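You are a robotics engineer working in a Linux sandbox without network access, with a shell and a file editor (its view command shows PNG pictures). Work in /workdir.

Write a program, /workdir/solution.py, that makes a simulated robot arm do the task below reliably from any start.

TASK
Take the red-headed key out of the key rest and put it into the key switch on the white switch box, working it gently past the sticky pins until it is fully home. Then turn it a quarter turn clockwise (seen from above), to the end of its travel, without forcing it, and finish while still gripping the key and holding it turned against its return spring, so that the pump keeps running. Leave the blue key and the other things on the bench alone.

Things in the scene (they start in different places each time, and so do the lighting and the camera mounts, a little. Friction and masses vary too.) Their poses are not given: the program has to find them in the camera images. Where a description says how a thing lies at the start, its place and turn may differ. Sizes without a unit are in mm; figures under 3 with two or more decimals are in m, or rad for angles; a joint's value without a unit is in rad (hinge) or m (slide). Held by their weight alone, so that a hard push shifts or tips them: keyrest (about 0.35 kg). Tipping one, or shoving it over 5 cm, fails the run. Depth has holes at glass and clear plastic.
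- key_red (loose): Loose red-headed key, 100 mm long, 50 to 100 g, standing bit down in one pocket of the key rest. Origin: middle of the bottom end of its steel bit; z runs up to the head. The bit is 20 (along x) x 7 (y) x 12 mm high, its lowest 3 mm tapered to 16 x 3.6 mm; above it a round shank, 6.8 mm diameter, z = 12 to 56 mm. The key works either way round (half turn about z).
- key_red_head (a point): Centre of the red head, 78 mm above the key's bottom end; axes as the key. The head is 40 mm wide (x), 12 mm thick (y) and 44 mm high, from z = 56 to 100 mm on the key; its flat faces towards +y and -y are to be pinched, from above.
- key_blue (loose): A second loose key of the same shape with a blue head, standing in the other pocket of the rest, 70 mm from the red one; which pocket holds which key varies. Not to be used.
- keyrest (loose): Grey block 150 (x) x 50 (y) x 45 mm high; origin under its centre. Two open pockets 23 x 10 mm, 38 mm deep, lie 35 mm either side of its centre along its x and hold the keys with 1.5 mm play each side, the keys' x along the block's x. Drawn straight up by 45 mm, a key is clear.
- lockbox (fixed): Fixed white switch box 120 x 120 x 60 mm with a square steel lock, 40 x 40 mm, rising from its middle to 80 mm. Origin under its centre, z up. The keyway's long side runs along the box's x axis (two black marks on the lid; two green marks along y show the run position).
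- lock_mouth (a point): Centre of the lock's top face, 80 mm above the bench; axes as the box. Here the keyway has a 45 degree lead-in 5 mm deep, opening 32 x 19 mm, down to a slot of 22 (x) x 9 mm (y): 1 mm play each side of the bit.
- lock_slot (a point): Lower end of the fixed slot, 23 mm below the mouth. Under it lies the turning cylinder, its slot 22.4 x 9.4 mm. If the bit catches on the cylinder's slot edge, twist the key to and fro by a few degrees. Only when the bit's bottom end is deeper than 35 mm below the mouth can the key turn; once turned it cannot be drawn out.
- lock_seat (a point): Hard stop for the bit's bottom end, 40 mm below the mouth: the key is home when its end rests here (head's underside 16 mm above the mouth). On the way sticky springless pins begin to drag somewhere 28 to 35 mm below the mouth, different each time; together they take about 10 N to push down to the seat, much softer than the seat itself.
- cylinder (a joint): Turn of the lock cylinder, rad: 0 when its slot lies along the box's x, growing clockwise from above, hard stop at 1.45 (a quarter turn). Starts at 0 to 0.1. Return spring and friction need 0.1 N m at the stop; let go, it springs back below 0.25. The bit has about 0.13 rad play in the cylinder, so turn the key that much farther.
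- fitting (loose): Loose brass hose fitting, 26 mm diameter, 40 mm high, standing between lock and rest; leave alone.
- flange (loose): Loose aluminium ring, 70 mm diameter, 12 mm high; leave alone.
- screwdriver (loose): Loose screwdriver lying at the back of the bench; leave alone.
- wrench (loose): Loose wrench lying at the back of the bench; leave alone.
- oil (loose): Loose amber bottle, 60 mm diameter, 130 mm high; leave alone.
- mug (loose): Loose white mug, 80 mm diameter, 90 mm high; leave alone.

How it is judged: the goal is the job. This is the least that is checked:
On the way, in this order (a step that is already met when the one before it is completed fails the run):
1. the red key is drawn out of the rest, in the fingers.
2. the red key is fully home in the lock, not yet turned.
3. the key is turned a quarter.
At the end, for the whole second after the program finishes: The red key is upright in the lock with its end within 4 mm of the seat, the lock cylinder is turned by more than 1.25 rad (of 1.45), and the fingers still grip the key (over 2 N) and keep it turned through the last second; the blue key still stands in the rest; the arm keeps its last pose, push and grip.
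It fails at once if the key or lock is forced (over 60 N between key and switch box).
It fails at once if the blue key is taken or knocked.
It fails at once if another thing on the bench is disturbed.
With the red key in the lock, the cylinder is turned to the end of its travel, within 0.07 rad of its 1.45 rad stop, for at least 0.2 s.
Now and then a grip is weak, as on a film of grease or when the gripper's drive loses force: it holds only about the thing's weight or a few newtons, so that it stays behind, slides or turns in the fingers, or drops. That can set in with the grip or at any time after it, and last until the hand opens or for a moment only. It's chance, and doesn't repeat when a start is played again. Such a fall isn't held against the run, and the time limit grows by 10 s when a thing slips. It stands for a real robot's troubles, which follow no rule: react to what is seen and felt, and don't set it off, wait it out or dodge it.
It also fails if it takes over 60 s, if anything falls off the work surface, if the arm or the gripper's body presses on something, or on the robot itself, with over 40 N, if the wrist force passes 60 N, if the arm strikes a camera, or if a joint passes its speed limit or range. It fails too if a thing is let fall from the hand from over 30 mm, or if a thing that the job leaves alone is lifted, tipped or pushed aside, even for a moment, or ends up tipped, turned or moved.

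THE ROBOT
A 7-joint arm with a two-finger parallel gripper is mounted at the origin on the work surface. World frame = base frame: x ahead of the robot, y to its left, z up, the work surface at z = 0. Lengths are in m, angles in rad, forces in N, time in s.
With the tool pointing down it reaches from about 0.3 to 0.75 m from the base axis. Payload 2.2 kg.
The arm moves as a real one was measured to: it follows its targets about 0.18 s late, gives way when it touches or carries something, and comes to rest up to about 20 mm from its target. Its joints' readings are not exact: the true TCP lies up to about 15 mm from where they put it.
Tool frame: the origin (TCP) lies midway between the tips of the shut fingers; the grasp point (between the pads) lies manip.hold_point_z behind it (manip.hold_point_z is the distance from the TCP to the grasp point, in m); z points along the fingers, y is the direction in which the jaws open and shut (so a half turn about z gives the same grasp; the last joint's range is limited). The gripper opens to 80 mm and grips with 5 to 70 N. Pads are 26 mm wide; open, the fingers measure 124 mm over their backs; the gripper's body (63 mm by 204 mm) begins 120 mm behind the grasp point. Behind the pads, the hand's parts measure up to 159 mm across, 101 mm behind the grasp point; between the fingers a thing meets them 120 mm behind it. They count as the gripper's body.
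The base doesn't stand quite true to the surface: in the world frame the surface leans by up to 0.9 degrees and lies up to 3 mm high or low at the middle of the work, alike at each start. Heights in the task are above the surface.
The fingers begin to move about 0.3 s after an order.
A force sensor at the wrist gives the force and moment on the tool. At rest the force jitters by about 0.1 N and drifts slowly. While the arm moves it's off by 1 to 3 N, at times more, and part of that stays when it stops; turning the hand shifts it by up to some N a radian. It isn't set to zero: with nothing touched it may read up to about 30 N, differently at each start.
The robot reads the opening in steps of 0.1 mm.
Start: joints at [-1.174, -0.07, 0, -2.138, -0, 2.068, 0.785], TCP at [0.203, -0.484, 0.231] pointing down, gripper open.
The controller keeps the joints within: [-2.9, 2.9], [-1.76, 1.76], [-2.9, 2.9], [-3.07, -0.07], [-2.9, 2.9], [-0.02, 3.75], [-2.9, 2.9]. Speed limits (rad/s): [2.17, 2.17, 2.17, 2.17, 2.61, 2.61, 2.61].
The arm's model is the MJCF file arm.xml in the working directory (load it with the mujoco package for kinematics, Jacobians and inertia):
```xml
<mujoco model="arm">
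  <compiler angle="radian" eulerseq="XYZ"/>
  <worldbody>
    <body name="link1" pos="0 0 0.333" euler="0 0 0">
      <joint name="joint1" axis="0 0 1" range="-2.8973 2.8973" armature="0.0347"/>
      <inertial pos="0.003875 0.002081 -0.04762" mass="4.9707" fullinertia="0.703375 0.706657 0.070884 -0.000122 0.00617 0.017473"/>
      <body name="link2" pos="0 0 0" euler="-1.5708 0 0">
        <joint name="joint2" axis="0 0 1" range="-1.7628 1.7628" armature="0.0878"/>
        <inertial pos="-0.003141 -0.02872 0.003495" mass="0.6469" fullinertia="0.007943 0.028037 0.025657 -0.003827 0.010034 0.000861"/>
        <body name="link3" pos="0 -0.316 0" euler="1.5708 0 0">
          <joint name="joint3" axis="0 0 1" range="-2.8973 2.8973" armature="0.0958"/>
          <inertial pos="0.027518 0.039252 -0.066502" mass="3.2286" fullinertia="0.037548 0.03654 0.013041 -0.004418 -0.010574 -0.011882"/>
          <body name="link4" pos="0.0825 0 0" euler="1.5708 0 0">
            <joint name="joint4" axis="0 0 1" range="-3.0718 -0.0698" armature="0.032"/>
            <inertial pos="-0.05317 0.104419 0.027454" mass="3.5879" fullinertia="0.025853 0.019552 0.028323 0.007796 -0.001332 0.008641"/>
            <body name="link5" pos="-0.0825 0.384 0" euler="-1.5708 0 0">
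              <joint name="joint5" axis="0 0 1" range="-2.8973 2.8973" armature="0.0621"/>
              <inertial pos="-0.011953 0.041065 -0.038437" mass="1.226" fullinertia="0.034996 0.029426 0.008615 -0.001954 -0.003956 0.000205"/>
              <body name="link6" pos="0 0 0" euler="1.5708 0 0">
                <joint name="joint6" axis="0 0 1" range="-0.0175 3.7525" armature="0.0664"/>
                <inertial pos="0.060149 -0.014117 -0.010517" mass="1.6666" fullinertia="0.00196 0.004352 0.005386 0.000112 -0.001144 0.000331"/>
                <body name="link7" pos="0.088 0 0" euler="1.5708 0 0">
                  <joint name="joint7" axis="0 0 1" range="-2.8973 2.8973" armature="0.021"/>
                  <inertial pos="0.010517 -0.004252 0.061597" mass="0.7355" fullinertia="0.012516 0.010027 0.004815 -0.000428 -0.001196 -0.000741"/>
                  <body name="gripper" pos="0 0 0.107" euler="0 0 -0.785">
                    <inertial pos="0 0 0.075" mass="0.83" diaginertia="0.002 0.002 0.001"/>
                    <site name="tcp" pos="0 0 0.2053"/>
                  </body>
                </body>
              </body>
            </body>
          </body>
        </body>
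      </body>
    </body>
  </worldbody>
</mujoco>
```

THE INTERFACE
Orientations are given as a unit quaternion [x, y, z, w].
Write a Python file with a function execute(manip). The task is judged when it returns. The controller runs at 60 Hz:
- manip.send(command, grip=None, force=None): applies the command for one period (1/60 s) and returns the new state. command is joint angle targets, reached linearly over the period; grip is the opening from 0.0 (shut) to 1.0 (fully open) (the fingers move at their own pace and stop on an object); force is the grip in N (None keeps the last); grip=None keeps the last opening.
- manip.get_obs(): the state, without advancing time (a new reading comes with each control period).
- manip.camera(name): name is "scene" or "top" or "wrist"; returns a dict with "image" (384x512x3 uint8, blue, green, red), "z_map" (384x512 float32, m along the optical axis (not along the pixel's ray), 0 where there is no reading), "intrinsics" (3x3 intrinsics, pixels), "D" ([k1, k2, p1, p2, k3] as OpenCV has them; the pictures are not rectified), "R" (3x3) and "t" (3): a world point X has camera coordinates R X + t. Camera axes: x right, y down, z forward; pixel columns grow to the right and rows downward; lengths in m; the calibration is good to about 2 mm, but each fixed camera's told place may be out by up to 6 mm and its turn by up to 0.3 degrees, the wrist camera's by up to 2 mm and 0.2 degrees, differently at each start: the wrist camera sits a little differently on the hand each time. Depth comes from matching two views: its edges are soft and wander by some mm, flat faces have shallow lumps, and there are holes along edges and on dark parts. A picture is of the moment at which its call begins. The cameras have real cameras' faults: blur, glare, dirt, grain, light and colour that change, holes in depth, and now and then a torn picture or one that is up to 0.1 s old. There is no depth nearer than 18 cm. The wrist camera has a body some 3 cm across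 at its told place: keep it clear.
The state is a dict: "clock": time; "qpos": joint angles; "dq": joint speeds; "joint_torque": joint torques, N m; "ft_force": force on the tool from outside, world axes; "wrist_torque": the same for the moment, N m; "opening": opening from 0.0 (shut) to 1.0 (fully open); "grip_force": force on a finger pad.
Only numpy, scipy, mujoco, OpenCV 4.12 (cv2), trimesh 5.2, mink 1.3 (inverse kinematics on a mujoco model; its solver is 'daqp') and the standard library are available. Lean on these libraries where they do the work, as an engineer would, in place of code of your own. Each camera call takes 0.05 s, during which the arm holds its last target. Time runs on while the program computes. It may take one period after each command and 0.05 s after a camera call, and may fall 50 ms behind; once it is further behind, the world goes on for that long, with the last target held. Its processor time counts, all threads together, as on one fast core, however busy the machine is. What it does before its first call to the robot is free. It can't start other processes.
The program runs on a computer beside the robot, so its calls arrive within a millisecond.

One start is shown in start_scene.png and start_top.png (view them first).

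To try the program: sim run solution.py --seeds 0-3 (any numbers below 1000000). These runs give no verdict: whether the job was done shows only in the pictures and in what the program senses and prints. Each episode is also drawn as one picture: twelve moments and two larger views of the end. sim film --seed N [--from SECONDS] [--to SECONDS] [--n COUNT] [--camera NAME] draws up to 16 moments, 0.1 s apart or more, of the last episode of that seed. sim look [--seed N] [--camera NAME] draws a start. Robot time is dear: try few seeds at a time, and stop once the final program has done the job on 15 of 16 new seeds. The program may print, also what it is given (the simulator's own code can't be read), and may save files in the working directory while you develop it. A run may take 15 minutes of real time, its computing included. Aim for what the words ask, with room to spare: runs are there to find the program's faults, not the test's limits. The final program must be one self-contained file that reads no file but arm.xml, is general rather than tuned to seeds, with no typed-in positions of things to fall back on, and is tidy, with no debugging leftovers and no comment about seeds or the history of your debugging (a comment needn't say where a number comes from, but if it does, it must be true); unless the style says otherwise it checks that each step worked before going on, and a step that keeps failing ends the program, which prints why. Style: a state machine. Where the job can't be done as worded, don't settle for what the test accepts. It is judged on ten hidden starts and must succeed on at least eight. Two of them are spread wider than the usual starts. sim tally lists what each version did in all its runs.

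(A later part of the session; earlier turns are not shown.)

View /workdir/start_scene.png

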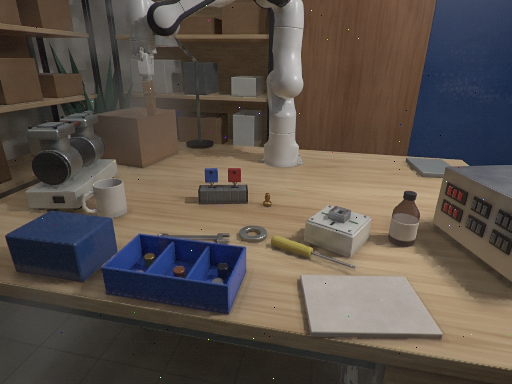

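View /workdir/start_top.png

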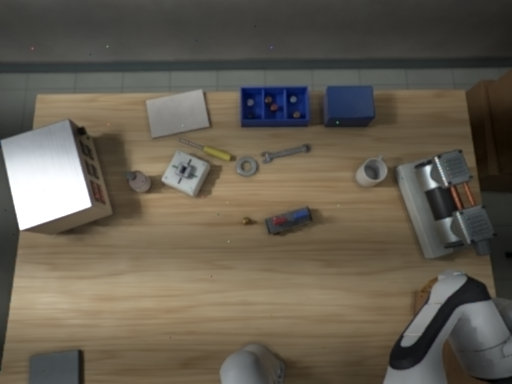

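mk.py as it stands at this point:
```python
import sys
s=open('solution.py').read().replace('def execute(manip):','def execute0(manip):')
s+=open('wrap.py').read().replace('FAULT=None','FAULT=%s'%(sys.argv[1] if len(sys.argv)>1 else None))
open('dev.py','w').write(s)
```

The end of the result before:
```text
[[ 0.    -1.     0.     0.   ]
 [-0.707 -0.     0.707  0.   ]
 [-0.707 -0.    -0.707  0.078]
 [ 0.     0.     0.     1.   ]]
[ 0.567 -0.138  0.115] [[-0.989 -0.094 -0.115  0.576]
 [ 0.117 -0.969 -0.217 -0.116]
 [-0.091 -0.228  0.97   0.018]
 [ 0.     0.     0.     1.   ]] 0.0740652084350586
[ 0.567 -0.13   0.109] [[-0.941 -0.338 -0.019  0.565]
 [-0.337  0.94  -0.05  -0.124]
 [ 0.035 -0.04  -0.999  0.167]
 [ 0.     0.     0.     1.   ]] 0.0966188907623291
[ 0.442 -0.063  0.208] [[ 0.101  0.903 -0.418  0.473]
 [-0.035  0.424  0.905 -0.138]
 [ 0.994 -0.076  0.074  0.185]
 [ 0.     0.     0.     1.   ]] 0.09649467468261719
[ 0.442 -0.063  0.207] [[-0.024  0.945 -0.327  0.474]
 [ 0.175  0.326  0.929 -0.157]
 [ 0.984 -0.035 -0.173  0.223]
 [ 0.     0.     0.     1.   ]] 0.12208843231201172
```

```bash
cd /workdir; python mk.py "[('drop','carry',0.2,0.4)]"; sim run dev.py --seeds 8-10
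```

```text
seed 8: stopped at 0.00 s: the program stopped with an error, or used up its computing time (0.0 s)
  peaks (forces smoothed over 0.04 s; joint_speed as a share of its limit): {'wrist_N': 0.0, 'joint_speed': 0.0}
  printed:
    Traceback (most recent call last):
      File "/workdir/dev.py", line 1072, in execute
        for n in ('carry','insert','push_home','turn','draw'): hook(n)
                                                               ~~~~^^^
      File "/workdir/dev.py", line 1069, in hook
        f=getattr(Job,name)
    AttributeError: type object 'Job' has no attribute 'insert'
seed 9: stopped at 0.00 s: the program stopped with an error, or used up its computing time (0.0 s)
  peaks (forces smoothed over 0.04 s; joint_speed as a share of its limit): {'wrist_N': 0.0, 'joint_speed': 0.0}
  printed:
    Traceback (most recent call last):
      File "/workdir/dev.py", line 1072, in execute
        for n in ('carry','insert','push_home','turn','draw'): hook(n)
                                                               ~~~~^^^
      File "/workdir/dev.py", line 1069, in hook
        f=getattr(Job,name)
    AttributeError: type object 'Job' has no attribute 'insert'
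seed 10: stopped at 0.00 s: the program stopped with an error, or used up its computing time (0.0 s)
  peaks (forces smoothed over 0.04 s; joint_speed as a share of its limit): {'wrist_N': 0.0, 'joint_speed': 0.0}
  printed:
    Traceback (most recent call last):
      File "/workdir/dev.py", line 1072, in execute
        for n in ('carry','insert','push_home','turn','draw'): hook(n)
                                                               ~~~~^^^
      File "/workdir/dev.py", line 1069, in hook
        f=getattr(Job,name)
    AttributeError: type object 'Job' has no attribute 'insert'
3 run
```

```bash
cd /workdir; sed -i "s/'carry','insert'/'carry','aim'/" wrap.py; python mk.py "[('drop','carry',0.2,0.4)]"; wc -l solution.py; sim run dev.py --seeds 8-10
```

```text
1062 solution.py
seed 8: ran (15.17 s, 0.1 s of it while the program computed)
  peaks (forces smoothed over 0.04 s; joint_speed as a share of its limit): {'wrist_N': 3.34, 'joint_speed': 0.62}
  printed:
      0.0 s  survey
      0.3 s  measure_lock
      2.8 s  grasp
      6.4 s  draw
      8.2 s  carry
       INJECT drop carry 0.2
      9.2 s  aim
             the key fell out of the fingers
      9.2 s  search
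     10.9 s  pick_up
    stopped: the fallen key lies where the fingers cannot get at it
    tag 2899
seed 9: stopped at 60.00 s: out of time (60.0 s, 0.1 s of it while the program computed)
  peaks (forces smoothed over 0.04 s; joint_speed as a share of its limit): {'wrist_N': 8.29, 'joint_speed': 0.74}
  printed:
      0.0 s  survey
      0.3 s  measure_lock
      4.8 s  grasp
      8.4 s  draw
     10.1 s  carry
       INJECT drop carry 0.2
     11.2 s  aim
             the key fell out of the fingers
     11.2 s  search
     14.7 s  pick_up
     25.5 s  stand_in_lock
     25.5 s  lay_down
     31.3 s  pick_up
             the fingers did not get hold of the fallen key
     42.1 s  pick_up
             the fingers did not get hold of the fallen key
     52.8 s  pick_up
seed 10: ran (20.23 s)
  peaks (forces smoothed over 0.04 s; joint_speed as a share of its limit): {'wrist_N': 2.17, 'joint_speed': 0.74}
  printed:
      0.0 s  survey
      0.3 s  measure_lock
      5.3 s  grasp
      8.9 s  draw
     10.6 s  carry
       INJECT drop carry 0.2
     12.2 s  aim
             the key fell out of the fingers
     12.2 s  search
     15.7 s  pick_up
    stopped: the fallen key lies where the fingers cannot get at it
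    tag 8512
seed 8 drawn, picture: /workdir/pics/film_22_8.png
seed 9 drawn, picture: /workdir/pics/film_22_9.png
seed 10 drawn, picture: /workdir/pics/film_22_10.png
3 run
```

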